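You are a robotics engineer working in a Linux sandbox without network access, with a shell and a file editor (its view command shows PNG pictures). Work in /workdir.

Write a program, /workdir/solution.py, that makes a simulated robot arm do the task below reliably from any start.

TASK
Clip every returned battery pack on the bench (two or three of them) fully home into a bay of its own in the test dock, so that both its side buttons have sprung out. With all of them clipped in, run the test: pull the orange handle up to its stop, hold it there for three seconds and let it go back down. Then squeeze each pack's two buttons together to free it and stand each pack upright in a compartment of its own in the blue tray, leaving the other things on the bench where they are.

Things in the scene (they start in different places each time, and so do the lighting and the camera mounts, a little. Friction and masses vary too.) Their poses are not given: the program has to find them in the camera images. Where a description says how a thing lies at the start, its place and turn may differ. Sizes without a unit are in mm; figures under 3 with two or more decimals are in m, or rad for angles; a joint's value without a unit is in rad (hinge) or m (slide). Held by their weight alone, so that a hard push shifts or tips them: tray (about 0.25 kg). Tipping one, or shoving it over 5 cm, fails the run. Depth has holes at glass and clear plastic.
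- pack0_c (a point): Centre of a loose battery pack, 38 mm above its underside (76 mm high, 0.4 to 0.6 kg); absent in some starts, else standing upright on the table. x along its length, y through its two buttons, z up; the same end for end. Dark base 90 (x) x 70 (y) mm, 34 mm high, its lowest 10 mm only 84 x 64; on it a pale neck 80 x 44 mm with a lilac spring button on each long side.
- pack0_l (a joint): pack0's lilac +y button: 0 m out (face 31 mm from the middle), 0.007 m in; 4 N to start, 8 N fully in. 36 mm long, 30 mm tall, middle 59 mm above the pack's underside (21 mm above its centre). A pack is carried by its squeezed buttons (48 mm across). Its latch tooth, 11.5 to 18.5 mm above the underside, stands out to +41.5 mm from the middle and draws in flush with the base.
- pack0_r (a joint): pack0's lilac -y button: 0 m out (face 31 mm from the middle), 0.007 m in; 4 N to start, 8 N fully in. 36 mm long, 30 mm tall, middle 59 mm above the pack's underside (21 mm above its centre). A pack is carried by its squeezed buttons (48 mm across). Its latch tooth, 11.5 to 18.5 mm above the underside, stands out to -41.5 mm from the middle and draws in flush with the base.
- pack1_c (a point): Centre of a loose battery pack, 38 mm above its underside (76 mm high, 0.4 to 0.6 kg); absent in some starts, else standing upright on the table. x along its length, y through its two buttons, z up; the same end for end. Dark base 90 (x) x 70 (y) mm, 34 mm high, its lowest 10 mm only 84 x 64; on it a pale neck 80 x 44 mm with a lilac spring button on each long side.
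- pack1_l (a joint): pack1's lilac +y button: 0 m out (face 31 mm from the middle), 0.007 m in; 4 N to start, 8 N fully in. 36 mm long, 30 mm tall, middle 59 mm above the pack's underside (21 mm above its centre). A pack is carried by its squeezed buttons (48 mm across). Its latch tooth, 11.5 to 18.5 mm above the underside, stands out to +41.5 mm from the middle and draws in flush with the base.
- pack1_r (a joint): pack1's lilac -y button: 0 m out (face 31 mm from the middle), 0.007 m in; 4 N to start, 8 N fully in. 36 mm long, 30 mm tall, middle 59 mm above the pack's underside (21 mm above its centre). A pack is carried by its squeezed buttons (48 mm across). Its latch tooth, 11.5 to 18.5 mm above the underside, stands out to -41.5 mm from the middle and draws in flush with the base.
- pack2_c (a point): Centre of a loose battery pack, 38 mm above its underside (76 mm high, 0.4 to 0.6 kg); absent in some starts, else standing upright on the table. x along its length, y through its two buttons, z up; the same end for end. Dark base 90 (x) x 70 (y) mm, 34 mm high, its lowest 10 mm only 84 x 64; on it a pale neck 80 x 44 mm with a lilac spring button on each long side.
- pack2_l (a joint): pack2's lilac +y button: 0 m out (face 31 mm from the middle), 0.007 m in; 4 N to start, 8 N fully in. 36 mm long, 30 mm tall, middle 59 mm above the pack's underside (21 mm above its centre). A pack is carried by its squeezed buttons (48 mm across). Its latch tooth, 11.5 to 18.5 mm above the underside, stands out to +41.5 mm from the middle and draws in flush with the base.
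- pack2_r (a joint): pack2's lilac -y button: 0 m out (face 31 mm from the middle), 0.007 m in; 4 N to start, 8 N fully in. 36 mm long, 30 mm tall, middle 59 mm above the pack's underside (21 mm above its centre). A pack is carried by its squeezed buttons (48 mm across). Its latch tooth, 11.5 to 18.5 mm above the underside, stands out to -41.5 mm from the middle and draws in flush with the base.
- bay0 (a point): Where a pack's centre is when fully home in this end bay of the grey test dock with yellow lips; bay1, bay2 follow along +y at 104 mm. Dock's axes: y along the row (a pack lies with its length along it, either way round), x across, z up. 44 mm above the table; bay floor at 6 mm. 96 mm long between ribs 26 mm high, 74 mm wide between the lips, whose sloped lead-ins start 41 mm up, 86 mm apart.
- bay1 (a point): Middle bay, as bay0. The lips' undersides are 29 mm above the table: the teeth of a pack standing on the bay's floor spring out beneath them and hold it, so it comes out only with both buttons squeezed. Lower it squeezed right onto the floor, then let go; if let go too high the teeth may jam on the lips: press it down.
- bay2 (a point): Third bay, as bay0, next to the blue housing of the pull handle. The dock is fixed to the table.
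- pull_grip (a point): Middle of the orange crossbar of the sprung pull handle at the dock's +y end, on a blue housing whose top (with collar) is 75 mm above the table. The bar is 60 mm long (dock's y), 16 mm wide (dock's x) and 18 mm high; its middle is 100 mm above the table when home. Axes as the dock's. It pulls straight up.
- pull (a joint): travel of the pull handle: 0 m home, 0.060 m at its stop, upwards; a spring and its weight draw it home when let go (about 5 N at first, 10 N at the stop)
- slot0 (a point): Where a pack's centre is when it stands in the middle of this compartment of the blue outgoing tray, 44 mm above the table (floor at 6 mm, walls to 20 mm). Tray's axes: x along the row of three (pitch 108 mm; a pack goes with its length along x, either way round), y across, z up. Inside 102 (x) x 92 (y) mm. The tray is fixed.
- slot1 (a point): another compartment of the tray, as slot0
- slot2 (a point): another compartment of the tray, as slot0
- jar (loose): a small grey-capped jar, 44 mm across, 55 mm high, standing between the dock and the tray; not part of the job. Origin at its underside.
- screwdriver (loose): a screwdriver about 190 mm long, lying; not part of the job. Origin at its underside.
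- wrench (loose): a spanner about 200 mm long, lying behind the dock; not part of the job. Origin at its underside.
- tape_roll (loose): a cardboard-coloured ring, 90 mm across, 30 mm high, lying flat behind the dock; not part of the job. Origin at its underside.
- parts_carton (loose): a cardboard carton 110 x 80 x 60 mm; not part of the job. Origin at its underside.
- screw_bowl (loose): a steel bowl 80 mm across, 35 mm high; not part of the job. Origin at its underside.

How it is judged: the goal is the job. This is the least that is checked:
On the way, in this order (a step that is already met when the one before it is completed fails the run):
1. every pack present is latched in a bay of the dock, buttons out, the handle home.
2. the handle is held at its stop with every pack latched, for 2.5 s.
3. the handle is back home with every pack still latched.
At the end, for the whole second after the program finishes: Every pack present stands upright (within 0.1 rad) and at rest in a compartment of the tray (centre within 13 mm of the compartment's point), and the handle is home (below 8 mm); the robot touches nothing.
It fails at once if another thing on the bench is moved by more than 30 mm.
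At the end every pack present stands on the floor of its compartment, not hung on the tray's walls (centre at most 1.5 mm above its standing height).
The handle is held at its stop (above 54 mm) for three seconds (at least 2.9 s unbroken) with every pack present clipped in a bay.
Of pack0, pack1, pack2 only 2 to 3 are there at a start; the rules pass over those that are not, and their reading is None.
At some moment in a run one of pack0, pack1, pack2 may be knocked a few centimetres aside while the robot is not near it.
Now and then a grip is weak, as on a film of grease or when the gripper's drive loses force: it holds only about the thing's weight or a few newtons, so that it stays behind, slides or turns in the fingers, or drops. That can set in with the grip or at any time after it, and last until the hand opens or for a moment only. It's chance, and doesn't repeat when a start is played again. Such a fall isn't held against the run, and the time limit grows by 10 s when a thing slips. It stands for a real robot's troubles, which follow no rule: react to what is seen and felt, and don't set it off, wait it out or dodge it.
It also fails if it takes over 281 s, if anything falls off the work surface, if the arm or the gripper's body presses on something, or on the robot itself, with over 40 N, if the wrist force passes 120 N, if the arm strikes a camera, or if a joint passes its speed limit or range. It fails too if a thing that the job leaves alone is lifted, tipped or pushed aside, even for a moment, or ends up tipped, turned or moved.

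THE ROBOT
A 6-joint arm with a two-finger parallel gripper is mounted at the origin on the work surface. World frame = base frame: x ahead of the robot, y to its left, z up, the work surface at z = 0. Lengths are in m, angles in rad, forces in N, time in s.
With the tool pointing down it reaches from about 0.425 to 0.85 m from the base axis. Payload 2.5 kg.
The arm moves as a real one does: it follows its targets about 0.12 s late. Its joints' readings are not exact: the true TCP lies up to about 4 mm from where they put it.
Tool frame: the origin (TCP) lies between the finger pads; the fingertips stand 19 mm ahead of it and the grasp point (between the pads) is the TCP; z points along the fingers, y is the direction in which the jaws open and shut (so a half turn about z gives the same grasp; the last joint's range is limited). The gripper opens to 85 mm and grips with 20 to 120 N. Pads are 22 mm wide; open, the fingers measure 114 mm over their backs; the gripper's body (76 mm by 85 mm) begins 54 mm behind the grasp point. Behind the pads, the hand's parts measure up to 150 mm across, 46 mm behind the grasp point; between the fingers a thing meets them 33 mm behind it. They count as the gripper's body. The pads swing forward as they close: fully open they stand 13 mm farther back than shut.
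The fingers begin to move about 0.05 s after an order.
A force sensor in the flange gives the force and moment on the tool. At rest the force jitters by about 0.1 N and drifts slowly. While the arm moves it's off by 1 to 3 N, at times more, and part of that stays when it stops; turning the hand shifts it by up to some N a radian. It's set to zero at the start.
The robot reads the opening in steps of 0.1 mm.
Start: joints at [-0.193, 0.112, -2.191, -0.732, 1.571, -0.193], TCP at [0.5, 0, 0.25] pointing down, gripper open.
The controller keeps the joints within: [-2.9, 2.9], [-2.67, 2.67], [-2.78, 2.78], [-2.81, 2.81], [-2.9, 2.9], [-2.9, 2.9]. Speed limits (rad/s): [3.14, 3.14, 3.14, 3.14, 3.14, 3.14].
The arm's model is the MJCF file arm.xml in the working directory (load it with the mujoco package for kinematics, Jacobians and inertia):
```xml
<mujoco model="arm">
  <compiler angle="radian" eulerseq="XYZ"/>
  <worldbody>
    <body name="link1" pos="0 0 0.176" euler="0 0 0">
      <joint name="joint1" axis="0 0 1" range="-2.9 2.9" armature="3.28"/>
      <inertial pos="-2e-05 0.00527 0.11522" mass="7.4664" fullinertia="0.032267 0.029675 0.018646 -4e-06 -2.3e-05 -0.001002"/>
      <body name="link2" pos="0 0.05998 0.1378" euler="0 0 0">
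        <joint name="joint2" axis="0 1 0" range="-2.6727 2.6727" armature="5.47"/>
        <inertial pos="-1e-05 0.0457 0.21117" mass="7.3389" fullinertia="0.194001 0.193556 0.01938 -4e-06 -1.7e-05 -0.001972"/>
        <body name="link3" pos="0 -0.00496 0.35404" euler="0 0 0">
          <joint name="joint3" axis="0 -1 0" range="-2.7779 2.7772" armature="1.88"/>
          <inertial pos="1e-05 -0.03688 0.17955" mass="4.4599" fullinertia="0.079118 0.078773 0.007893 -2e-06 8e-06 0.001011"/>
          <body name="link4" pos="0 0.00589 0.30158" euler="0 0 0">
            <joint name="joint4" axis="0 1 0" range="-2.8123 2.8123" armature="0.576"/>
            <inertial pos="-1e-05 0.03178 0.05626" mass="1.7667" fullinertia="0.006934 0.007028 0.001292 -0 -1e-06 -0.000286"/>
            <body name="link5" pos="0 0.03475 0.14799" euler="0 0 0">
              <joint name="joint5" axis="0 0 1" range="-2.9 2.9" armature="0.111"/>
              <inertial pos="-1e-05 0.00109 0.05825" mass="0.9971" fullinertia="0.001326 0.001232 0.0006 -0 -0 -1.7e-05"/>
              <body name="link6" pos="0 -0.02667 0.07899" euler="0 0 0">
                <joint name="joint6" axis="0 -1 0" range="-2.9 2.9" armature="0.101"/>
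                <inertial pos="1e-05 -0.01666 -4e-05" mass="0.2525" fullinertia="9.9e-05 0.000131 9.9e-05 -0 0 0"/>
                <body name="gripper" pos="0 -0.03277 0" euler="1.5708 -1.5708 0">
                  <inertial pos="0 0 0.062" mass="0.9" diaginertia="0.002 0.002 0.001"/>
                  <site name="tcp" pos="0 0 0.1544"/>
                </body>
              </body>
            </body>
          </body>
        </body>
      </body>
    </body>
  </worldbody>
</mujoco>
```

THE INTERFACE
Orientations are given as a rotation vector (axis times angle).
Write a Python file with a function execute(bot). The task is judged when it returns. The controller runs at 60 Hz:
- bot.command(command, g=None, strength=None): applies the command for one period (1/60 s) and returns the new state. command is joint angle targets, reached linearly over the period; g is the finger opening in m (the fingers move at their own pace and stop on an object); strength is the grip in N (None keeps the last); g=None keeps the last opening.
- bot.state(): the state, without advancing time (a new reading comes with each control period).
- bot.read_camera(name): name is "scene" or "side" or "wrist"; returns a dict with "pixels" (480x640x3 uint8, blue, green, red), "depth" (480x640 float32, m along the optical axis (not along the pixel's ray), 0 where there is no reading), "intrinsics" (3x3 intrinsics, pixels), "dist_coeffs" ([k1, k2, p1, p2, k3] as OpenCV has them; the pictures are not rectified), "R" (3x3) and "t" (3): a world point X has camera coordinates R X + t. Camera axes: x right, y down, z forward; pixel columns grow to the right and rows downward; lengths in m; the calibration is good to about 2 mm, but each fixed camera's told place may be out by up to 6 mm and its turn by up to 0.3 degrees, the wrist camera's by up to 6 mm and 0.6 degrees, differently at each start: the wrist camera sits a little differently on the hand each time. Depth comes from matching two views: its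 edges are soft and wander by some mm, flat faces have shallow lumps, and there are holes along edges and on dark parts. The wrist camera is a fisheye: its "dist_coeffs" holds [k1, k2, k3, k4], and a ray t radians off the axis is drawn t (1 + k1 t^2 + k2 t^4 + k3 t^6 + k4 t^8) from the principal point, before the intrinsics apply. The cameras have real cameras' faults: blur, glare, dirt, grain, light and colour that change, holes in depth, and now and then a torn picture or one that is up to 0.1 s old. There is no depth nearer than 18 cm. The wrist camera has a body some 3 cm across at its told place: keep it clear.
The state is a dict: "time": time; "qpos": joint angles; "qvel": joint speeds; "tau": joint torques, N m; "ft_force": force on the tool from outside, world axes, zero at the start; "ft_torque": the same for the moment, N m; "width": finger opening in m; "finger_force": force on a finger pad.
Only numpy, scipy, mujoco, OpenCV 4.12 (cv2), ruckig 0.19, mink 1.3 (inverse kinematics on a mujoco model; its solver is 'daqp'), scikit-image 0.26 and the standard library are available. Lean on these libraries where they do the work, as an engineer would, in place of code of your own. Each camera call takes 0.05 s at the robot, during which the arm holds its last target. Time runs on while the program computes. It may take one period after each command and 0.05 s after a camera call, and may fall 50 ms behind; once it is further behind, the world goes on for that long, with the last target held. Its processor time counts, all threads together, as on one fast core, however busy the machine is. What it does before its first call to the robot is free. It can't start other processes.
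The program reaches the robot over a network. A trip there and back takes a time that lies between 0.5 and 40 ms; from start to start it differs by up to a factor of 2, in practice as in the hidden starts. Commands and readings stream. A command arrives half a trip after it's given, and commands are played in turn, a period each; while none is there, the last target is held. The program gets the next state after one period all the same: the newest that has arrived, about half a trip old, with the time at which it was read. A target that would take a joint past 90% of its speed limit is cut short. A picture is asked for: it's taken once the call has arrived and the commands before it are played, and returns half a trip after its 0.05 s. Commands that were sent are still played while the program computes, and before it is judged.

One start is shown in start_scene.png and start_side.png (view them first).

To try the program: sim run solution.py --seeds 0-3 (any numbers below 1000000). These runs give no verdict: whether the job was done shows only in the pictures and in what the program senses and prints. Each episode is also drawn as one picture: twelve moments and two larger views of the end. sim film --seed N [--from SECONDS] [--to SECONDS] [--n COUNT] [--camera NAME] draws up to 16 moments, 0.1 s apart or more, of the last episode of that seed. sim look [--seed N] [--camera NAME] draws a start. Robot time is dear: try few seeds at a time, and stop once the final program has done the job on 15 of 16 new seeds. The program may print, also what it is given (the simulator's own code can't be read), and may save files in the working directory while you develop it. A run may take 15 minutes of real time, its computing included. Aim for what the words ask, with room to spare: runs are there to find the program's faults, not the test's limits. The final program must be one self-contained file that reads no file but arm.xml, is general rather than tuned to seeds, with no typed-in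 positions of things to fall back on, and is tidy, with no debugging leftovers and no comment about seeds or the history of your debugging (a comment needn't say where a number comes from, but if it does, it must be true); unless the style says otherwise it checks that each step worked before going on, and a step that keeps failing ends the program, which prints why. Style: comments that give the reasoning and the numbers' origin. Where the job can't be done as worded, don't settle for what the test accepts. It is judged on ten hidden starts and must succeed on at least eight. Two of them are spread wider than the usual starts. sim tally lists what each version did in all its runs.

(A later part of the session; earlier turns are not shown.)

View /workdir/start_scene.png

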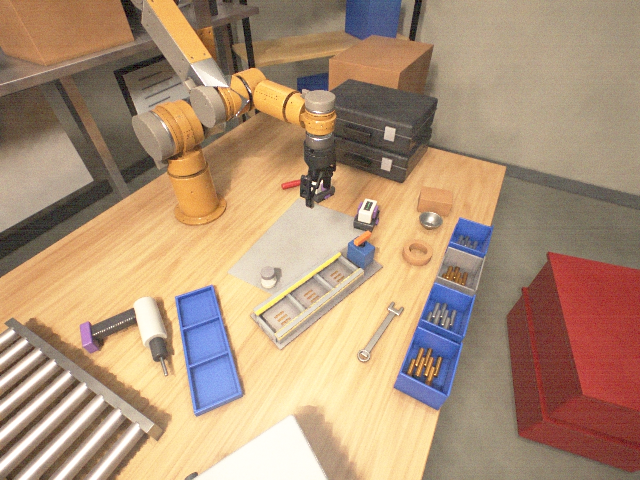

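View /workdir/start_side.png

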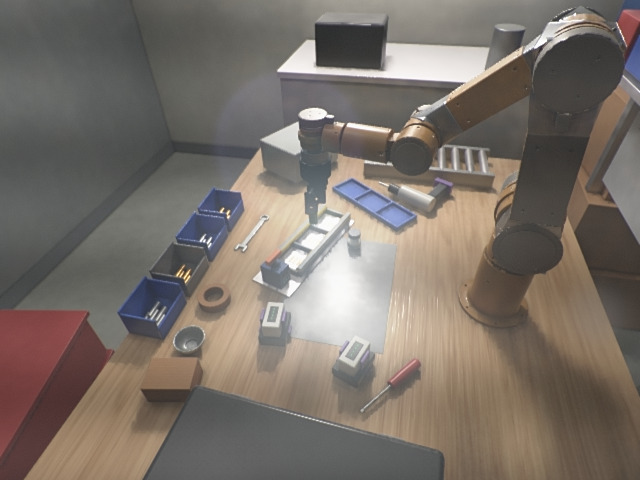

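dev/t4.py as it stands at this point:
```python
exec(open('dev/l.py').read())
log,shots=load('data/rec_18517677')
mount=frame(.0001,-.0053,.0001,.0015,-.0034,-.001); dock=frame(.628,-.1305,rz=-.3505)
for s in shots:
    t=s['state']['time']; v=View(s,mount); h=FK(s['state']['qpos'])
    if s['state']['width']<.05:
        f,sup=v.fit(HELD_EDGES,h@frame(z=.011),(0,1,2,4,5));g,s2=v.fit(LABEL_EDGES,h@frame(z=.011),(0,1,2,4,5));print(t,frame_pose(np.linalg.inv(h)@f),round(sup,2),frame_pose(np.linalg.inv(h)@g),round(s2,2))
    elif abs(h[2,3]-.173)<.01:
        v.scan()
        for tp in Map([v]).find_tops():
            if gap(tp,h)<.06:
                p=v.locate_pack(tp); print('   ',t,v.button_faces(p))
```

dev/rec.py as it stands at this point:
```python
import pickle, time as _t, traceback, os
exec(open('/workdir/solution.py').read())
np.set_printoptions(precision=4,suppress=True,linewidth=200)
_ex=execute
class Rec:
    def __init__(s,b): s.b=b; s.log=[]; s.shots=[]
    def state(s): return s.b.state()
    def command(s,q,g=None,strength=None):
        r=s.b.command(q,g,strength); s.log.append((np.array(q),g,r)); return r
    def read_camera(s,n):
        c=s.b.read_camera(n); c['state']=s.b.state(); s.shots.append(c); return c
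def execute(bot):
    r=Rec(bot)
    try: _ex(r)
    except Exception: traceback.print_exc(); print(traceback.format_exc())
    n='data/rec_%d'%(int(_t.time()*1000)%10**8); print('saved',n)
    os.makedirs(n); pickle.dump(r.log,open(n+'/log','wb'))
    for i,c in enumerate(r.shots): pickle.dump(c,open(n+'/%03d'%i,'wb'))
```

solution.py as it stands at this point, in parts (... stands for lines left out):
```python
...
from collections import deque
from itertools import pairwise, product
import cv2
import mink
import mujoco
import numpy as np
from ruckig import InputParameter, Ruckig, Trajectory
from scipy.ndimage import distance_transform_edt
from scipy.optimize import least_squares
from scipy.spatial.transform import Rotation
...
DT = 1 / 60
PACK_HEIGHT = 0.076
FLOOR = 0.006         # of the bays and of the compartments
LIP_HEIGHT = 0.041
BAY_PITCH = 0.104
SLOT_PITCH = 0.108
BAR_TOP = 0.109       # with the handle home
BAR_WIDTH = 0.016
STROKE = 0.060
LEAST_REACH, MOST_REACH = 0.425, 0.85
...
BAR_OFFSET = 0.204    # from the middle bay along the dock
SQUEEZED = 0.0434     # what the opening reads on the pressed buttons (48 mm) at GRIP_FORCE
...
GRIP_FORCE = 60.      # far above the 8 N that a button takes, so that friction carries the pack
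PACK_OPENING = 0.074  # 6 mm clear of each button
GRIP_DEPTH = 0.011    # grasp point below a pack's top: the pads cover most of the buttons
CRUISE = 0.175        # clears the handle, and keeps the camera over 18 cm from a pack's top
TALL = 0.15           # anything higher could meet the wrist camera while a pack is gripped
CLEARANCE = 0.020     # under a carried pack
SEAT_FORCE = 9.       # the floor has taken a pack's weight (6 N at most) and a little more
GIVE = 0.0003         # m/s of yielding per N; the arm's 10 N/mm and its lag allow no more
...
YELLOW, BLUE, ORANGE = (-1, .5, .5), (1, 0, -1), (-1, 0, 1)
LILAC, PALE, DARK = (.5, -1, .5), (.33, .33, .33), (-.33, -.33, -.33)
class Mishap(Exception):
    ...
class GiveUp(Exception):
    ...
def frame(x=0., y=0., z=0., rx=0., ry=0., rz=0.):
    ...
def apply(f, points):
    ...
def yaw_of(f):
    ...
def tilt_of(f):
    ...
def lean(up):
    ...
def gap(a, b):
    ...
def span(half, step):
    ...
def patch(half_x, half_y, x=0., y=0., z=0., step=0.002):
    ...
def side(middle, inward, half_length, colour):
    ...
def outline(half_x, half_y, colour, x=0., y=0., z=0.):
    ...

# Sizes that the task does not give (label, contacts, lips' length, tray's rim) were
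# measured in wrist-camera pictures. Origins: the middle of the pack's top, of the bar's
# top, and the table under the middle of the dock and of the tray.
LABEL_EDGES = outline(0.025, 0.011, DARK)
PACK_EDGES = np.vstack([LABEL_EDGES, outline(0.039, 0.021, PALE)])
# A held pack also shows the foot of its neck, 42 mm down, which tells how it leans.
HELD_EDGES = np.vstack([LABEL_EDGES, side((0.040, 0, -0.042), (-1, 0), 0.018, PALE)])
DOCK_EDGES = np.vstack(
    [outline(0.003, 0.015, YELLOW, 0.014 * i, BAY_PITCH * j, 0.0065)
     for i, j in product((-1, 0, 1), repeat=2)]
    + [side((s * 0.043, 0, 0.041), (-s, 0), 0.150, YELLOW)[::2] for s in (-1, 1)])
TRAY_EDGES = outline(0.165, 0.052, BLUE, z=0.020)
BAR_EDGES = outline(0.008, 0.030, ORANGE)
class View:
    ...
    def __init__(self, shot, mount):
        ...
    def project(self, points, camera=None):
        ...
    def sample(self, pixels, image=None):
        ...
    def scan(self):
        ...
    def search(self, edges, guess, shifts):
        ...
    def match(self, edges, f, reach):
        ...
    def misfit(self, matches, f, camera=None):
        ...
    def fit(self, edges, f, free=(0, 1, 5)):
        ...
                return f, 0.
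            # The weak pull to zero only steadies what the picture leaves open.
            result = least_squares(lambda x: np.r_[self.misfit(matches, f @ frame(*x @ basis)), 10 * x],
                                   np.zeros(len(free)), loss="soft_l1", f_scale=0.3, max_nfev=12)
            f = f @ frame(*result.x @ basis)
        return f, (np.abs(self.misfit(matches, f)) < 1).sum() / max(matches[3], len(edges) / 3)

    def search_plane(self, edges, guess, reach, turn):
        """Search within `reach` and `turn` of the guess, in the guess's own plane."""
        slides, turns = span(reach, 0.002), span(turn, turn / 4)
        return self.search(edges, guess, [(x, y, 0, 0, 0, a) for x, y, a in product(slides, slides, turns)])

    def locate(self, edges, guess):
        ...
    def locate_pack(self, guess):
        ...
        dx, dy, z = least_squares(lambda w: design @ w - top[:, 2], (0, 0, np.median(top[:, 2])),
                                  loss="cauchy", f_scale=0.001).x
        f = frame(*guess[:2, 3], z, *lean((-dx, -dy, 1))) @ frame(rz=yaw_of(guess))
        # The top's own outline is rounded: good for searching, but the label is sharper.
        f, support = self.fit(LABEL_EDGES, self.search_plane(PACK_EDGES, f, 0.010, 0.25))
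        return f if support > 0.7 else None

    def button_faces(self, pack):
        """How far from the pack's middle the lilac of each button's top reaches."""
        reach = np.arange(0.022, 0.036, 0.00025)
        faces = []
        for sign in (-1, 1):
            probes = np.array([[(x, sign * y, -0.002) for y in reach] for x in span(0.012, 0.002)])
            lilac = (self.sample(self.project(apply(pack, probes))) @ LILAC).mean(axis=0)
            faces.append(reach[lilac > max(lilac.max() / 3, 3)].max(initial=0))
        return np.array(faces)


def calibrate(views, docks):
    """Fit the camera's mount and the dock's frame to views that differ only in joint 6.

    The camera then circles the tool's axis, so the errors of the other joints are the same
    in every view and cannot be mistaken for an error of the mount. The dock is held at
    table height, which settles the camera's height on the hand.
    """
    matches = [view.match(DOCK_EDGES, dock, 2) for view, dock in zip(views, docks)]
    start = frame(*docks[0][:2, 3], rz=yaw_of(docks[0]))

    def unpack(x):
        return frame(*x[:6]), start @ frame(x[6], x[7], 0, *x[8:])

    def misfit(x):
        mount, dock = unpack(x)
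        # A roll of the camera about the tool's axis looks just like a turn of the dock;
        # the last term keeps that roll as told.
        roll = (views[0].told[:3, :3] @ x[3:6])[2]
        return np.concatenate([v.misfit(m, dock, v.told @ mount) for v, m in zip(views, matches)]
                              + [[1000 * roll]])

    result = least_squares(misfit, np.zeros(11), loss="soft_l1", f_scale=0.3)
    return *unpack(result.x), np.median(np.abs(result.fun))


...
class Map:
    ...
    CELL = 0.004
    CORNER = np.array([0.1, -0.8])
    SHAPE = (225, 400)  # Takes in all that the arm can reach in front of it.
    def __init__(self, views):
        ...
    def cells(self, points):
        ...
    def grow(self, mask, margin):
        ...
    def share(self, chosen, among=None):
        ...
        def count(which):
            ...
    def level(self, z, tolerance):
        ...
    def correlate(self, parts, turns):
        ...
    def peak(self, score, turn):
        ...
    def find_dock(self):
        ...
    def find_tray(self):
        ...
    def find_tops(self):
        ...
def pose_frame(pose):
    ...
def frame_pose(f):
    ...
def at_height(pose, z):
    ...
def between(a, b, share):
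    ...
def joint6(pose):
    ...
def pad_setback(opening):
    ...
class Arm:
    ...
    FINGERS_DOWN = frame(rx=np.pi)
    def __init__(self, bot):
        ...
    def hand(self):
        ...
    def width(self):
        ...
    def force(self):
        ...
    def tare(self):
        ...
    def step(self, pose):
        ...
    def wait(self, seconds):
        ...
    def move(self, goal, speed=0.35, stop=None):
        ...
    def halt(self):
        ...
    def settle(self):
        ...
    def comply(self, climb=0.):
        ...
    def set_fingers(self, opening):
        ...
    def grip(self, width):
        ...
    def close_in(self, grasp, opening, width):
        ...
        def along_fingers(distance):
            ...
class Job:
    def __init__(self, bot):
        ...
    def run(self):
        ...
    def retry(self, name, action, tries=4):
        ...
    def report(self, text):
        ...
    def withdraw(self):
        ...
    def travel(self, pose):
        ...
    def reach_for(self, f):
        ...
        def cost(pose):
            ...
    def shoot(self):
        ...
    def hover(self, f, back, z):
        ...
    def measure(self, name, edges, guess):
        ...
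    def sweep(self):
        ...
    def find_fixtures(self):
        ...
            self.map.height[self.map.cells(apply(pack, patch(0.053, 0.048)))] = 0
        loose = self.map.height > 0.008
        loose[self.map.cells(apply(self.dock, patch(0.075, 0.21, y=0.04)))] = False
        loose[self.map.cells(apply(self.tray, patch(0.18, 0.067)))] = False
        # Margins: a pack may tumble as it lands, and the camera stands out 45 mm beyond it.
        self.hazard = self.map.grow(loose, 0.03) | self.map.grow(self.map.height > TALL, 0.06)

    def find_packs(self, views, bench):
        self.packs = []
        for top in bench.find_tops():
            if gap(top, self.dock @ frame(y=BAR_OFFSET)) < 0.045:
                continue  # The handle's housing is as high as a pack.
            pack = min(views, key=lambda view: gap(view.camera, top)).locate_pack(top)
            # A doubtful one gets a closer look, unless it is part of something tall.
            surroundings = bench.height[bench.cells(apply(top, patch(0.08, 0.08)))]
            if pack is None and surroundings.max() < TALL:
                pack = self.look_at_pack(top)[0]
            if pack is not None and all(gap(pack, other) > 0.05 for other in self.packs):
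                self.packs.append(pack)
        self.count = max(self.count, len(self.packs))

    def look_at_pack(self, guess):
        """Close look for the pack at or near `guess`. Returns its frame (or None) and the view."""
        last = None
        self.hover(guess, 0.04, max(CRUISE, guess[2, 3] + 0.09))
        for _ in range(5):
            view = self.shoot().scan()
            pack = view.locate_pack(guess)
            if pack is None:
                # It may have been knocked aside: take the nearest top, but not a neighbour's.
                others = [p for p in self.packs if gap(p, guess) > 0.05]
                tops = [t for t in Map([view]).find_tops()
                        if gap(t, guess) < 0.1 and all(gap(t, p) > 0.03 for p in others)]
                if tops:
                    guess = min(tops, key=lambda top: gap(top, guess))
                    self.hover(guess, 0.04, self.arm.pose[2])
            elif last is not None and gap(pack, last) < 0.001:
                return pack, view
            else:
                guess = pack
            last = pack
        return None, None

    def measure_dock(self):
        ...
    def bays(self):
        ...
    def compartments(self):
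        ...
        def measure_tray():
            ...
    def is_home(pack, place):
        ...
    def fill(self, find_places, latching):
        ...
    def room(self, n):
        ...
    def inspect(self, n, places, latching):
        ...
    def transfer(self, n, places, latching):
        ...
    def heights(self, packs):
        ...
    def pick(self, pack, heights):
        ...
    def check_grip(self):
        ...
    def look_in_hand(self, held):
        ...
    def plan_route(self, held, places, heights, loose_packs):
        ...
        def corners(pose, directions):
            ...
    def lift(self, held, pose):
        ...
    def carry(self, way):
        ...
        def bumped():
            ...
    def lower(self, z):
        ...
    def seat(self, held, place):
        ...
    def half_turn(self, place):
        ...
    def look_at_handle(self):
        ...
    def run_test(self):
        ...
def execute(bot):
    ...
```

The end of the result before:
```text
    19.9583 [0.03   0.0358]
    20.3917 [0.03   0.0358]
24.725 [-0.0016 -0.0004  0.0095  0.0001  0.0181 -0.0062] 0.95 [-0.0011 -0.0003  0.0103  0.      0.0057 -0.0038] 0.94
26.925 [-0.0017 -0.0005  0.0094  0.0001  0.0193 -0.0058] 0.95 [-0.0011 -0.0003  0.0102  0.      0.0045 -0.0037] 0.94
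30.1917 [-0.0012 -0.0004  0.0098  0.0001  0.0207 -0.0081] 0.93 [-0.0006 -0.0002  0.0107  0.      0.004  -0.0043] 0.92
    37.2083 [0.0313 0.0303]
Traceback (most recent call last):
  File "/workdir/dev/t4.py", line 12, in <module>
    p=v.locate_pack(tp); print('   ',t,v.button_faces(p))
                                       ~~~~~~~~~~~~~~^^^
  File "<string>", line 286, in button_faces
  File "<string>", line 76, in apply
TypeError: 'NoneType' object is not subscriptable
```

```bash
cd /workdir; cat > dev/t4.py <<'E'
exec(open('dev/l.py').read())
log,shots=load('data/rec_18517677')
mount=frame(.0001,-.0053,.0001,.0015,-.0034,-.001); dock=frame(.628,-.1305,rz=-.3505)
of=View.fit
def fit(self,*a):
    r=of(self,*a); self.last=r; return r
View.fit=fit
for s in shots:
    t=s['state']['time']; v=View(s,mount); h=FK(s['state']['qpos'])
    if s['state']['width']<.05:
        f,sup=v.fit(HELD_EDGES,h@frame(z=.011),(0,1,2,4,5));g,s2=v.fit(LABEL_EDGES,h@frame(z=.011),(0,1,2,4,5));print(t,frame_pose(np.linalg.inv(h)@f),round(sup,2),frame_pose(np.linalg.inv(h)@g),round(s2,2))
    elif t<19 and t>10: pass
    else:
        v.scan()
        for tp in Map([v]).find_tops():
            if gap(tp,v.camera)<.3 and gap(tp,dock@frame(y=.2))>.045:
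                v.last=(tp,-1);p=v.locate_pack(tp); 
                if p is None or v.last[1]<.9: print('   ',t,round(gap(tp,v.camera),2),frame_pose(tp),frame_pose(v.last[0]),v.last[1])
                elif gap(tp,h)<.06 and abs(gap(tp,dock))<.13: print('       ',v.button_faces(p))
E
python dev/t4.py
```

```text
    1.7833 0.22 [0.536 0.508 0.    0.    0.    0.   ] [ 0.5273  0.5048  0.1158  0.3431 -0.0095 -0.0387] 0.3333333333333333
24.725 [-0.0016 -0.0004  0.0095  0.0001  0.0181 -0.0062] 0.95 [-0.0011 -0.0003  0.0103  0.      0.0057 -0.0038] 0.94
26.925 [-0.0017 -0.0005  0.0094  0.0001  0.0193 -0.0058] 0.95 [-0.0011 -0.0003  0.0102  0.      0.0045 -0.0037] 0.94
30.1917 [-0.0012 -0.0004  0.0098  0.0001  0.0207 -0.0081] 0.93 [-0.0006 -0.0002  0.0107  0.      0.004  -0.0043] 0.92
        [0.0313 0.0303]
        [0.0313 0.0303]
    40.075 0.23 [0.404 0.516 0.    0.    0.    0.   ] [ 0.4398  0.5191  0.1077  1.2427  0.0528 -0.0041] 0.0
    40.4917 0.23 [0.404 0.516 0.    0.    0.    0.   ] [ 0.412   0.5168  0.1173  0.4175 -0.0238 -0.0556] 0.6976744186046512
    40.4917 0.29 [0.328 0.52  0.    0.    0.    0.   ] [ 0.3379  0.5291  0.1211  0.4161 -0.0255 -0.25  ] 0.0
44.8083 [-0.0019 -0.0004  0.0088  0.0001  0.0194 -0.0063] 0.95 [-0.0013 -0.0002  0.0097  0.      0.0078 -0.0049] 0.94
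47.7167 [-0.0017 -0.0004  0.0091  0.0001  0.0181 -0.0073] 0.95 [-0.0012 -0.0003  0.0098  0.      0.0052 -0.0047] 0.96
51.6417 [-0.0018 -0.0002  0.0087  0.0001  0.018  -0.0061] 0.95 [-0.0015 -0.0001  0.0092  0.      0.0087 -0.0048] 0.94
        [0.0305 0.0318]
    60.0583 0.07 [ 0.664 -0.036  0.     0.     0.     0.   ] [ 0.6712 -0.046   0.0816  0.0071  0.0139 -0.2742] 0.2708333333333333
        [0.0305 0.0318]
    60.4833 0.07 [ 0.664 -0.036  0.     0.     0.     0.   ] [ 0.6698 -0.0422  0.0816  0.0116  0.0075  0.1213] 0.14583333333333334
67.4583 [-0.002  -0.0004  0.0094  0.      0.0139 -0.0056] 0.95 [-0.0015 -0.0002  0.0101  0.      0.0019 -0.0047] 0.94
70.4 [-0.0021 -0.0004  0.0093  0.0001  0.0147 -0.0055] 0.95 [-0.0017 -0.0003  0.0098  0.      0.0056 -0.0058] 0.94
73.9417 [-0.0019 -0.0003  0.0092  0.      0.0136 -0.0045] 0.93 [-0.0015 -0.0002  0.0098  0.      0.0044 -0.0043] 0.92
        [0.0305 0.032 ]
        [0.0305 0.032 ]
    88.7583 0.23 [0.56  0.508 0.    0.    0.    0.   ] [ 0.5765  0.508   0.1184  0.2846 -0.0119 -0.0421] 0.3125
        [0.03   0.0313]
        [0.03   0.0313]
    109.125 0.19 [ 0.576  -0.228   0.      0.      0.      1.3963] [ 0.5916 -0.2322  0.0839 -0.0536 -0.1711  1.2057] 0.8958333333333334
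        [0.03   0.0315]
        [0.03   0.0318]
116.5917 [-0.0002 -0.0004  0.0087  0.      0.0178 -0.004 ] 0.97 [ 0.0002 -0.0002  0.0093  0.      0.008  -0.0014] 0.96
119.5833 [-0.0002 -0.0004  0.0089  0.      0.0156 -0.0028] 0.97 [ 0.0001 -0.0003  0.0094  0.      0.0068 -0.0013] 0.96
123.9333 [-0.0002 -0.0003  0.0087  0.      0.016  -0.002 ] 0.97 [ 0.0001 -0.0002  0.0091  0.      0.0096 -0.0008] 0.96
        [0.031 0.03 ]
    135.1167 0.06 [ 0.592 -0.224  0.     0.     0.     0.   ] [ 0.5887 -0.2151  0.0817 -0.0078 -0.0037 -0.1338] 0.1875
        [0.0318 0.03  ]
    135.5417 0.06 [ 0.592 -0.224  0.     0.     0.     0.   ] [ 0.5873 -0.215   0.0814 -0.008  -0.0086 -0.0348] 0.20833333333333334
139.9917 [-0.     -0.0002  0.0092  0.0001  0.0238 -0.0089] 0.95 [ 0.0005 -0.0001  0.0101  0.      0.0078 -0.0064] 0.94
142.85 [-0.     -0.0001  0.0094  0.0001  0.0217 -0.0093] 0.95 [ 0.0005  0.0001  0.0101  0.      0.0082 -0.0065] 0.94
146.0083 [-0.0003 -0.0003  0.0086  0.0001  0.0166 -0.0084] 0.95 [-0.     -0.0003  0.009   0.      0.0096 -0.0069] 0.94
    154.6917 0.06 [ 0.504  -0.408   0.      0.      0.      0.6981] [ 0.509  -0.3978  0.0821 -0.0001 -0.0031  0.7619] 0.14583333333333334
    155.1167 0.06 [ 0.504  -0.408   0.      0.      0.      0.8727] [ 0.5116 -0.3996  0.082  -0.0003 -0.0019  0.6119] 0.0
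        [0.0315 0.03  ]
        [0.0313 0.03  ]
161.9083 [-0.0003 -0.0003  0.009   0.      0.0226 -0.0019] 0.95 [ 0.0002 -0.0001  0.0096  0.      0.0092 -0.    ] 0.94
164.6833 [-0.0001 -0.0002  0.0092  0.      0.0212 -0.0034] 0.95 [ 0.0002 -0.      0.0097 -0.      0.0105 -0.0001] 0.94
167.7417 [-0.0005 -0.0005  0.0084  0.      0.0155 -0.0025] 0.97 [-0.0002 -0.0004  0.0089 -0.      0.007  -0.0005] 0.96
    176.3833 0.07 [ 0.416  -0.348   0.      0.      0.      0.6981] [ 0.4187 -0.3338  0.082   0.0018 -0.0022  0.8887] 0.2916666666666667
    176.8 0.07 [ 0.416  -0.348   0.      0.      0.      0.6981] [ 0.4185 -0.3346  0.0821  0.0053 -0.003   0.8675] 0.25
    181.9167 0.23 [0.564 0.508 0.    0.    0.    0.   ] [ 0.5767  0.5082  0.1179  0.2911 -0.0081 -0.0416] 0.2708333333333333
```

```bash
cd /workdir; cat > dev/ed.py <<'E'
s=open('solution.py').read()
def rep(a,b):
    global s
    assert s.count(a)>=1,a
    s=s.replace(a,b)
def block(start,end,new):
    global s
    i=s.index(start); j=s.index(end,i); s=s[:i]+new+s[j:]
def save(): open('solution.py','w').write(s)
E
python - <<'E'
exec(open('dev/ed.py').read())
rep("side((0.040, 0, -0.042)","side((0.0405, 0, -0.042)")
block("    def search_plane(","    def button_faces(",'''    def search_plane(self, edges, guess, reach, turns):
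        """Search within `reach` of the guess and at the given turns, in the guess's own plane."""
        slides = span(reach, 0.002)
        return self.search(edges, guess, [(x, y, 0, 0, 0, a) for x, y, a in product(slides, slides, turns)])

    def locate(self, edges, guess):
        """Frame and support of the dock, the tray or the bar, from a guess that is good to
        12 mm (camera mount plus map cell) and 0.07 rad (the map's step in turn)."""
        return self.fit(edges, self.search_plane(edges, guess, 0.012, span(0.07, 0.0175)))

    def locate_pack(self, guess):
        """Frame of the top of the pack near `guess`, or None: plane by depth, place by colour.

        The guess's turn is not trusted, so the first pass tries them all; the second takes
        the plane again from the face that the first has found.
        """
        f = guess
        for half_length, reach, turns in ((0.018, 0.014, span(np.pi / 2, 0.13)), (0.034, 0.004, span(0.1, 0.05))):
            x, y, _ = apply(np.linalg.inv(frame(*f[:2, 3], rz=yaw_of(f))), self.points).T
            top = self.points[(np.abs(x) < half_length) & (np.abs(y) < 0.017)
                              & (self.points[:, 2] > 0.050) & self.facing_up]
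            if len(top) < 30:
                return None
            design = np.c_[top[:, :2] - f[:2, 3], np.ones(len(top))]
            dx, dy, z = least_squares(lambda w: design @ w - top[:, 2], (0, 0, np.median(top[:, 2])),
                                      loss="cauchy", f_scale=0.001).x
            f = frame(*f[:2, 3], z, *lean((-dx, -dy, 1))) @ frame(rz=yaw_of(f))
            f = self.search_plane(PACK_EDGES, f, reach, turns)
        # The top's own outline is rounded: good for searching, but the label is sharper.
        f, support = self.fit(LABEL_EDGES, f)
        return f if support > 0.7 and self.button_faces(f).max() > 0 else None

''')
block("        reach = np.arange(0.022","def calibrate(",'''        reach = np.arange(0.016, 0.036, 0.00025)
        faces = []
        for sign in (-1, 1):
            probes = np.array([[(x, sign * y, -0.002) for y in reach] for x in span(0.012, 0.002)])
            lilac = (self.sample(self.project(apply(pack, probes))) @ LILAC).mean(axis=0)
            lilac -= max(lilac[0], 0)  # Whatever tinge the light gives the pale top.
            faces.append(reach[lilac > max(lilac.max() / 3, 3)].max(initial=0))
        return np.array(faces)


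''')
rep("lilac of each button's top reaches.","lilac of each button's top reaches; 0 if none.")
block("    def find_packs(","    def look_at_pack(",'''    def pack_like(self, bench):
        """The map's pack-sized tops, less the handle's housing and ledges on tall clutter."""
        return [top for top in bench.find_tops()
                if gap(top, self.dock @ frame(y=BAR_OFFSET)) > 0.045
                and self.map.height[self.map.cells(apply(top, patch(0.06, 0.06)))].max() < TALL]

    def find_packs(self, views, bench):
        self.packs = []
        for top in self.pack_like(bench):
            pack = min(views, key=lambda view: gap(view.camera, top)).locate_pack(top)
            if pack is None:
                pack = self.look_at_pack(top)[0]
            if pack is not None and all(gap(pack, other) > 0.05 for other in self.packs):
                self.packs.append(pack)
        self.count = max(self.count, len(self.packs))

''')
rep("Map([view]).find_tops()","self.pack_like(Map([view]))")
save()
s=open('dev/rec.py').read()
s=s.replace("_ex=execute",'''_ex=execute
def wrap(cls,name,fmt):
    o=getattr(cls,name)
    def w(self,*a,**k):
        r=o(self,*a,**k); print('  .%5.1f'%(self.arm if cls is Job else self).state['time'],name,fmt(self,a,r)); return r
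    setattr(cls,name,w)
mm=lambda f:(frame_pose(f)*1000).round(1)
wrap(Job,'measure_dock',lambda s,a,r:(s.mount[:3,3],mm(s.dock),mm(s.tray),len(s.packs)))
wrap(Job,'inspect',lambda s,a,r:(r,mm(s.packs[a[0]]),[((np.linalg.inv(p)@s.packs[a[0]])[:3,3]*1000).round(1) for p in a[1] if gap(p,s.packs[a[0]])<.03]))
wrap(Job,'look_in_hand',lambda s,a,r:(mm(r)[[0,2,4]],'same' if r is a[0] else ''))
wrap(Job,'plan_route',lambda s,a,r:round(r[1][0][2],3))
wrap(Job,'lower',lambda s,a,r:(round((s.arm.pose[2]-a[0])*1000,1),s.arm.force.round(0)))
''')
open('dev/rec.py','w').write(s)
E
python dev/t4.py | grep -v '^        \['; time sim run dev/rec.py --seeds 0,1,3,4 | sed 's/array//g'
```

```text
    1.7833 0.22 [0.536 0.508 0.    0.    0.    0.   ] [ 0.5286  0.5048  0.1158  0.3314 -0.0113 -0.0458] 0.2916666666666667
24.725 [-0.002  -0.0005  0.0091  0.0001  0.0261 -0.0073] 0.95 [-0.0011 -0.0003  0.0103  0.      0.0057 -0.0038] 0.94
26.925 [-0.002  -0.0006  0.0089  0.0001  0.0288 -0.0063] 0.95 [-0.0011 -0.0003  0.0102  0.      0.0045 -0.0037] 0.94
30.1917 [-0.0016 -0.0005  0.0093  0.0001  0.03   -0.0088] 0.93 [-0.0006 -0.0002  0.0107  0.      0.004  -0.0043] 0.92
    40.075 0.23 [0.404 0.516 0.    0.    0.    0.   ] [ 0.4172  0.5168  0.1173  0.4396 -0.0271 -0.0688] 0.6170212765957447
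    40.4917 0.23 [0.404 0.516 0.    0.    0.    0.   ] [ 0.4114  0.5168  0.1174  0.4093 -0.0192 -0.0511] 0.7380952380952381
    40.4917 0.29 [0.328 0.52  0.    0.    0.    0.   ] [ 0.3456  0.5319  0.1221  0.3781 -0.0241  0.3987] 0.0
44.8083 [-0.0022 -0.0005  0.0083  0.0001  0.0281 -0.0073] 0.95 [-0.0013 -0.0002  0.0097  0.      0.0078 -0.0049] 0.94
47.7167 [-0.0021 -0.0006  0.0085  0.0001  0.0268 -0.0081] 0.95 [-0.0012 -0.0003  0.0098  0.      0.0052 -0.0047] 0.96
51.6417 [-0.0021 -0.0003  0.0082  0.0001  0.0267 -0.0071] 0.95 [-0.0015 -0.0001  0.0092  0.      0.0087 -0.0048] 0.94
67.4583 [-0.0024 -0.0005  0.0089  0.0001  0.0223 -0.0066] 0.95 [-0.0015 -0.0002  0.0101  0.      0.0019 -0.0047] 0.94
70.4 [-0.0025 -0.0005  0.0088  0.0001  0.0231 -0.0068] 0.95 [-0.0017 -0.0003  0.0098  0.      0.0056 -0.0058] 0.94
73.9417 [-0.0023 -0.0004  0.0087  0.0001  0.022  -0.0053] 0.93 [-0.0015 -0.0002  0.0098  0.      0.0044 -0.0043] 0.92
    88.7583 0.23 [0.56  0.508 0.    0.    0.    0.   ] [ 0.5766  0.5081  0.1184  0.2627 -0.0071 -0.0389] 0.3541666666666667
116.5917 [-0.0005 -0.0004  0.0083  0.      0.0266 -0.0054] 0.97 [ 0.0002 -0.0002  0.0093  0.      0.008  -0.0014] 0.96
119.5833 [-0.0005 -0.0005  0.0084  0.0001  0.0243 -0.0041] 0.97 [ 0.0001 -0.0003  0.0094  0.      0.0068 -0.0013] 0.96
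123.9333 [-0.0005 -0.0004  0.0082  0.      0.0246 -0.0034] 0.97 [ 0.0001 -0.0002  0.0091  0.      0.0096 -0.0008] 0.96
139.9917 [-0.0003 -0.0003  0.0088  0.0001  0.0328 -0.0104] 0.95 [ 0.0005 -0.0001  0.0101  0.      0.0078 -0.0064] 0.94
142.85 [-0.0003 -0.0002  0.0089  0.0001  0.0306 -0.0107] 0.95 [ 0.0005  0.0001  0.0101  0.      0.0082 -0.0065] 0.94
146.0083 [-0.0006 -0.0004  0.0081  0.0001  0.0262 -0.0105] 0.95 [-0.     -0.0003  0.009   0.      0.0096 -0.0069] 0.94
161.9083 [-0.0006 -0.0004  0.0085  0.      0.0313 -0.0028] 0.95 [ 0.0002 -0.0001  0.0096  0.      0.0092 -0.    ] 0.94
164.6833 [-0.0005 -0.0003  0.0087  0.0001  0.0303 -0.0042] 0.95 [ 0.0002 -0.      0.0097 -0.      0.0105 -0.0001] 0.94
167.7417 [-0.0009 -0.0006  0.0078  0.      0.0251 -0.0043] 0.97 [-0.0002 -0.0004  0.0089 -0.      0.007  -0.0005] 0.96
    181.9167 0.23 [0.564 0.508 0.    0.    0.    0.   ] [ 0.5768  0.5084  0.118   0.2902 -0.0116 -0.0271] 0.2708333333333333
seed 0: ran (121.33 s, 7.07 s of it while the program computed)
  peaks (forces smoothed over 0.04 s; joint_speed as a share of its limit): {'wrist_N': 32.73, 'joint_speed': 0.73}
  printed:
      . 16.8 measure_dock (([-0.0024, -0.0045,  0.0031]), ([ 615.1,   16.3,    0. ,    0. ,    0. , -326.6]), ([ 476. , -280. ,    0. ,    0. ,    0. , -209.4]), 2)
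      . 19.0 inspect (None, ([ 423.5, -117.9,   76. ,   -5.7,   -0.3, 1323.2]), [])
      . 22.8 plan_route 0.126
      . 24.4 look_in_hand (([-0.3,  8. ,  0. ]), '')
      . 26.3 look_in_hand (([-0.2,  8. ,  0. ]), '')
      . 29.3 lower (np.float64(-1.0), ([-17.,   4.,  22.]))
      . 32.3 inspect (0, ([ 582.2,  -81.6,   82.1,   -0.2,   -0. , 1238.5]), [([ 0.7, -0.2,  0.1])])
      . 34.5 inspect (None, ([ 472.9,   68.9,   75.8,    0.3,   -0.4, 1397.5]), [])
      . 38.3 plan_route 0.126
      . 39.9 look_in_hand (([-0.8,  9.3,  0. ]), '')
      . 42.1 look_in_hand (([-0.7,  9.3,  0. ]), '')
      . 45.2 lower (np.float64(-1.3), ([-18.,   1.,  21.]))
      . 48.3 inspect (1, ([ 615.8,   17.2,   82. ,   -4.3,   -7.6, 1239.2]), [([ 1. , -0.3,  0. ])])
    [ 53.8 s] all 2 packs are in the dock
    [ 66.5 s] the handle was held at its stop (60 mm) for 3.3 s
      . 76.5 inspect (None, ([ 612.7,   17.6,   82.1,   -2.7,   -0.2, 1236.6]), [])
      . 80.3 plan_route 0.167
      . 82.3 look_in_hand (([-1.2,  9.7,  0. ]), '')
      . 86.9 look_in_hand (([-1.1,  9.7,  0. ]), '')
      . 91.4 lower (np.float64(-1.6), ([-3.,  2., 17.]))
      . 94.4 inspect (0, ([ 374.4, -261.5,   82.1,   -4.1,   -1.4, -188.3]), [([ 1.7, -1.1,  0.1])])
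      . 96.9 inspect (None, ([ 582.2,  -81.5,   82. ,   -5.4,    0.9, 1239.9]), [])
      .100.7 plan_route 0.126
      .102.1 look_in_hand (([-0.8,  9.9,  0. ]), '')
      .107.5 look_in_hand (([-0.9,  9.8,  0. ]), '')
      .111.3 lower (np.float64(-1.1), ([-3.,  2., 14.]))
      .114.3 inspect (1, ([ 480.4, -282. ,   82.1,   -1.6,   -0.5, -190.4]), [([ 1.6, -0.8,  0.1])])
    [119.2 s] all 2 packs are in the tray
    saved data/rec_18994617
seed 1: ran (124.07 s, 7.19 s of it while the program computed)
  peaks (forces smoothed over 0.04 s; joint_speed as a share of its limit): {'wrist_N': 32.76, 'joint_speed': 0.71}
  printed:
      . 16.8 measure_dock (([ 0.004 , -0.0034,  0.0032]), ([580.5, -63.4,   0. ,   0. ,   0. , 382.7]), ([ 404. , -364. ,    0. ,    0. ,    0. , -628.3]), 2)
      . 19.4 inspect (None, ([ 412.9,  305.1,   75.7,   -0.3,    1.4, -576.2]), [])
      . 23.2 plan_route 0.126
      . 24.7 look_in_hand (([0.3, 9.2, 0. ]), '')
      . 28.5 look_in_hand (([0.2, 9.1, 0. ]), '')
      . 31.6 lower (np.float64(-1.8), ([-5.,  1., 15.]))
      . 34.7 inspect (2, ([ 542.4,   33.1,   81.6,   -2.4,    0.9, 1959.2]), [([-0.2, -0.7, -0.4])])
      . 37.1 inspect (None, ([ 400.2, -187. ,   75.7,   -0.4,    5.2,  732.4]), [])
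      . 40.9 plan_route 0.127
      . 42.4 look_in_hand (([-1. ,  7.6,  0. ]), '')
      . 45.5 look_in_hand (([-1. ,  7.7,  0. ]), '')
      . 48.7 lower (np.float64(-1.8), ([-12.,   4.,  21.]))
      . 51.7 inspect (1, ([ 580.4,  -62.9,   81.6,   -0.1,   -1.3, 1956.7]), [([ 0.5, -0.1, -0.4])])
    [ 57.7 s] all 2 packs are in the dock
    [ 70.5 s] the handle was held at its stop (60 mm) for 3.3 s
      . 80.6 inspect (None, ([  580.5,   -63. ,    81.6,    -0.5,    -3. , -1181. ]), [])
      . 84.4 plan_route 0.126
      . 86.0 look_in_hand (([0.2, 9.4, 0. ]), '')
      . 91.5 look_in_hand (([0.2, 9.5, 0. ]), '')
      . 95.2 lower (np.float64(-1.6), ([-3.,  3., 14.]))
      . 98.3 inspect (1, ([ 405.2, -370.8,   81.7,    4.3,   -2.6, -637. ]), [([ 1.3, -0.5, -0.3])])
      .101.2 inspect (None, ([  539.5,    36.7,    81.6,     0.4,     0.2, -1183.7]), [])
      .104.9 plan_route 0.126
      .106.4 look_in_hand (([-1.5,  9.4,  0. ]), '')
      .110.6 look_in_hand (([-1.8,  3.6,  0. ]), '')
      .113.8 lower (np.float64(-1.6), ([-3.,  2., 12.]))
      .116.8 inspect (2, ([ 492.3, -434.9,   81.8,    0.1,    0.7, -633.7]), [([ 1.5, -0.6, -0.2])])
    [121.9 s] all 2 packs are in the tray
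    saved data/rec_18994802
seed 3: ran (160.35 s, 9.0 s of it while the program computed)
  peaks (forces smoothed over 0.04 s; joint_speed as a share of its limit): {'wrist_N': 32.06, 'joint_speed': 0.74}
  printed:
      . 17.0 measure_dock (([-0.0006, -0.0015,  0.0048]), ([651.2, -28.3,   0. ,   0. ,   0. , 440.6]), ([ 452. , -316. ,    0. ,    0. ,    0. , -994.8]), 3)
      . 19.3 inspect (None, ([ 539.6, -133.7,   75.8,    3.7,    1.2,  549.1]), [])
      . 23.1 plan_route 0.127
      . 24.7 look_in_hand (([-1.3,  9.8,  0. ]), '')
      . 27.1 look_in_hand (([-1.4,  9.6,  0. ]), '')
      . 30.3 lower (np.float64(-1.0), ([-7.,  2., 17.]))
      . 33.3 inspect (1, ([ 651.3,  -27.3,   81.9,   -3.2,    1.6, 2010.6]), [([ 0.8, -0.5, -0.1])])
      . 36.4 inspect (None, ([418.3, 359.3,  76. ,   5.6,   0.9, 145.6]), [])
      . 40.2 plan_route 0.194
      . 42.5 look_in_hand (([-2. ,  9.4,  0. ]), '')
      . 45.2 look_in_hand (([-2.1,  9.3,  0. ]), '')
      . 49.5 lower (np.float64(-1.2), ([-7.,  0., 18.]))
      . 52.6 inspect (2, ([ 608.1,   64.4,   81.9,    1.7,   -5.9, 2013.1]), [([-1.8, -0.5, -0.1])])
      . 56.3 inspect (None, ([493.9, 301.4,  76. ,   5. ,  -0.1, 247.3]), [])
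      . 60.1 plan_route 0.194
      . 62.4 look_in_hand (([-2. ,  9.8,  0. ]), '')
      . 65.9 look_in_hand (([-2.2,  9.4,  0. ]), '')
      . 70.2 lower (np.float64(-1.0), ([-12.,   2.,  19.]))
      . 73.3 inspect (0, ([ 696.1, -123.8,   82. ,    0.4,   -3.4, 2014.8]), [([-1.6,  0.1,  0. ])])
    [ 78.8 s] all 3 packs are in the dock
    [ 91.8 s] the handle was held at its stop (60 mm) for 3.3 s
      .102.5 inspect (None, ([  696.3,  -124.2,    82.1,    -1.7,     0.1, -1130.8]), [])
      .106.2 plan_route 0.127
      .107.7 look_in_hand (([ 0.4, 10.4,  0. ]), '')
      .112.3 look_in_hand (([ 0.5, 10.5,  0. ]), '')
      .115.3 lower (np.float64(-0.9), ([-2.,  3., 15.]))
      .118.4 inspect (0, ([  397. ,  -226. ,    82. ,    -0.5,    -2.5, -1017.8]), [([ 1.4,  0.3, -0. ])])
      .120.9 inspect (None, ([  651.2,   -27.1,    81.9,     1.6,    -3.7, -1124.3]), [])
      .124.7 plan_route 0.127
      .126.2 look_in_hand (([-1.7, 10.1,  0. ]), '')
      .128.9 look_in_hand (([-1.7, 10. ,  0. ]), '')
      .132.1 lower (np.float64(-1.3), ([-2.,  2., 15.]))
      .135.1 inspect (1, ([  453.7,  -318.5,    82.1,    -0.5,    -1.1, -1015.6]), [([ 2. , -0. ,  0.1])])
      .137.9 inspect (None, ([  608. ,    64.3,    81.9,     3.3,    -4.7, -1129.6]), [])
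      .141.7 plan_route 0.127
      .143.2 look_in_hand (([-1.5, 10. ,  0. ]), '')
      .146.9 look_in_hand (([-1.4, 10.1,  0. ]), '')
      .150.1 lower (np.float64(-0.8), ([-2.,  2., 13.]))
      .153.1 inspect (2, ([  510.1,  -410.2,    82.1,     0.5,    -2.5, -1015.8]), [([ 1.6, -0.1,  0.1])])
    [158.1 s] all 3 packs are in the tray
    saved data/rec_19038156
seed 4: ran (157.38 s, 9.2 s of it while the program computed)
  peaks (forces smoothed over 0.04 s; joint_speed as a share of its limit): {'wrist_N': 31.44, 'joint_speed': 0.67}
  printed:
      . 17.0 measure_dock (([-0.0008,  0.0012, -0.0027]), ([ 569.9, -142.6,    0. ,    0. ,    0. ,  -39.6]), ([ 436. , -368. ,    0. ,    0. ,    0. , -890.1]), 3)
      . 19.0 inspect (None, ([ 425. ,   21.3,   76.1,   -0.4,   -2.6, 1252.3]), [])
      . 22.8 plan_route 0.127
      . 24.4 look_in_hand (([-0.1,  5.4,  0. ]), '')
      . 26.7 look_in_hand (([-0.1,  5.3,  0. ]), '')
      . 29.6 lower (np.float64(-0.2), ([-12.,   2.,  21.]))
      . 32.7 inspect (2, ([ 574.4,  -38.5,   82.2,    0.7,   -2.3, 1535.9]), [([ 0.2, -0.4,  0.2])])
      . 35.6 inspect (None, ([ 477.8,  327.4,   76.3,    0.1,   -0.7, -151.8]), [])
      . 39.3 plan_route 0.195
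      . 41.6 look_in_hand (([-1.9,  7.2,  0. ]), '')
      . 44.8 look_in_hand (([-1.9,  7.2,  0. ]), '')
      . 49.0 lower (np.float64(-0.6), ([-13.,   4.,  21.]))
      . 52.0 inspect (1, ([ 570.6, -143.8,   82.3,   -0.2,   -0.9, 1545.2]), [([-1.2, -0.8,  0.3])])
      . 54.6 inspect (None, ([  543.2,   197.1,    76.2,    -0.6,     0.6, -1013.4]), [])
      . 58.4 plan_route 0.195
      . 60.7 look_in_hand (([-1.3, 10.3,  0. ]), '')
      . 64.2 look_in_hand (([-1.4, 10.3,  0. ]), '')
      . 68.4 lower (np.float64(-0.3), ([-17.,   7.,  20.]))
      . 71.5 inspect (0, ([ 566.4, -247.4,   82.4,   -1.1,   -1.2, 1536.7]), [([-0.9, -0.7,  0.4])])
    [ 76.6 s] all 3 packs are in the dock
    [ 89.5 s] the handle was held at its stop (60 mm) for 3.3 s
      . 99.4 inspect (None, ([  574.4,   -38.5,    82.2,    -0.3,     0.9, -1602.8]), [])
      .103.1 plan_route 0.168
      .105.1 look_in_hand (([-0. , 10.5,  0. ]), '')
      .109.3 look_in_hand (([ 0. , 10.6,  0. ]), '')
      .113.0 lower (np.float64(-0.2), ([-2.,  2., 14.]))
      .116.0 inspect (0, ([ 370.2, -285.7,   82.3,   -0.8,   -1. , -901.4]), [([1.6, 0.2, 0.3])])
      .118.4 inspect (None, ([  570.6,  -143.8,    82.3,    -0.5,     2.4, -1605.6]), [])
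      .122.2 plan_route 0.127
      .123.7 look_in_hand (([-0.5, 10.5,  0. ]), '')
      .128.2 look_in_hand (([-0.6, 10.5,  0. ]), '')
      .131.3 lower (np.float64(0.2), ([-2.,  2., 13.]))
      .134.4 inspect (2, ([ 504.3, -454.9,   82.5,    0.8,    0.8, -902.4]), [([1.6, 0.2, 0.5])])
      .136.7 inspect (None, ([  566.4,  -247.6,    82.3,     0.7,    -0.3, -1603.1]), [])
      .140.5 plan_route 0.127
      .141.9 look_in_hand (([-1.2, 10.6,  0. ]), '')
      .144.0 look_in_hand (([-1. , 10.8,  0. ]), '')
      .147.2 lower (np.float64(0.0), ([-2.,  3., 15.]))
      .150.2 inspect (1, ([ 437.3, -370.1,   82.5,   -0.7,   -1.3, -906.7]), [([1.5, 0.3, 0.5])])
    [155.1 s] all 3 packs are in the tray
    saved data/rec_19039981
seed 0 drawn, picture: /workdir/pics/film_10_0.png
seed 1 drawn, picture: /workdir/pics/film_10_1.png
seed 3 drawn, picture: /workdir/pics/film_10_3.png
seed 4 drawn, picture: /workdir/pics/film_10_4.png
4 run

real	3m4.275s
user	0m0.024s
sys	0m0.007s
```

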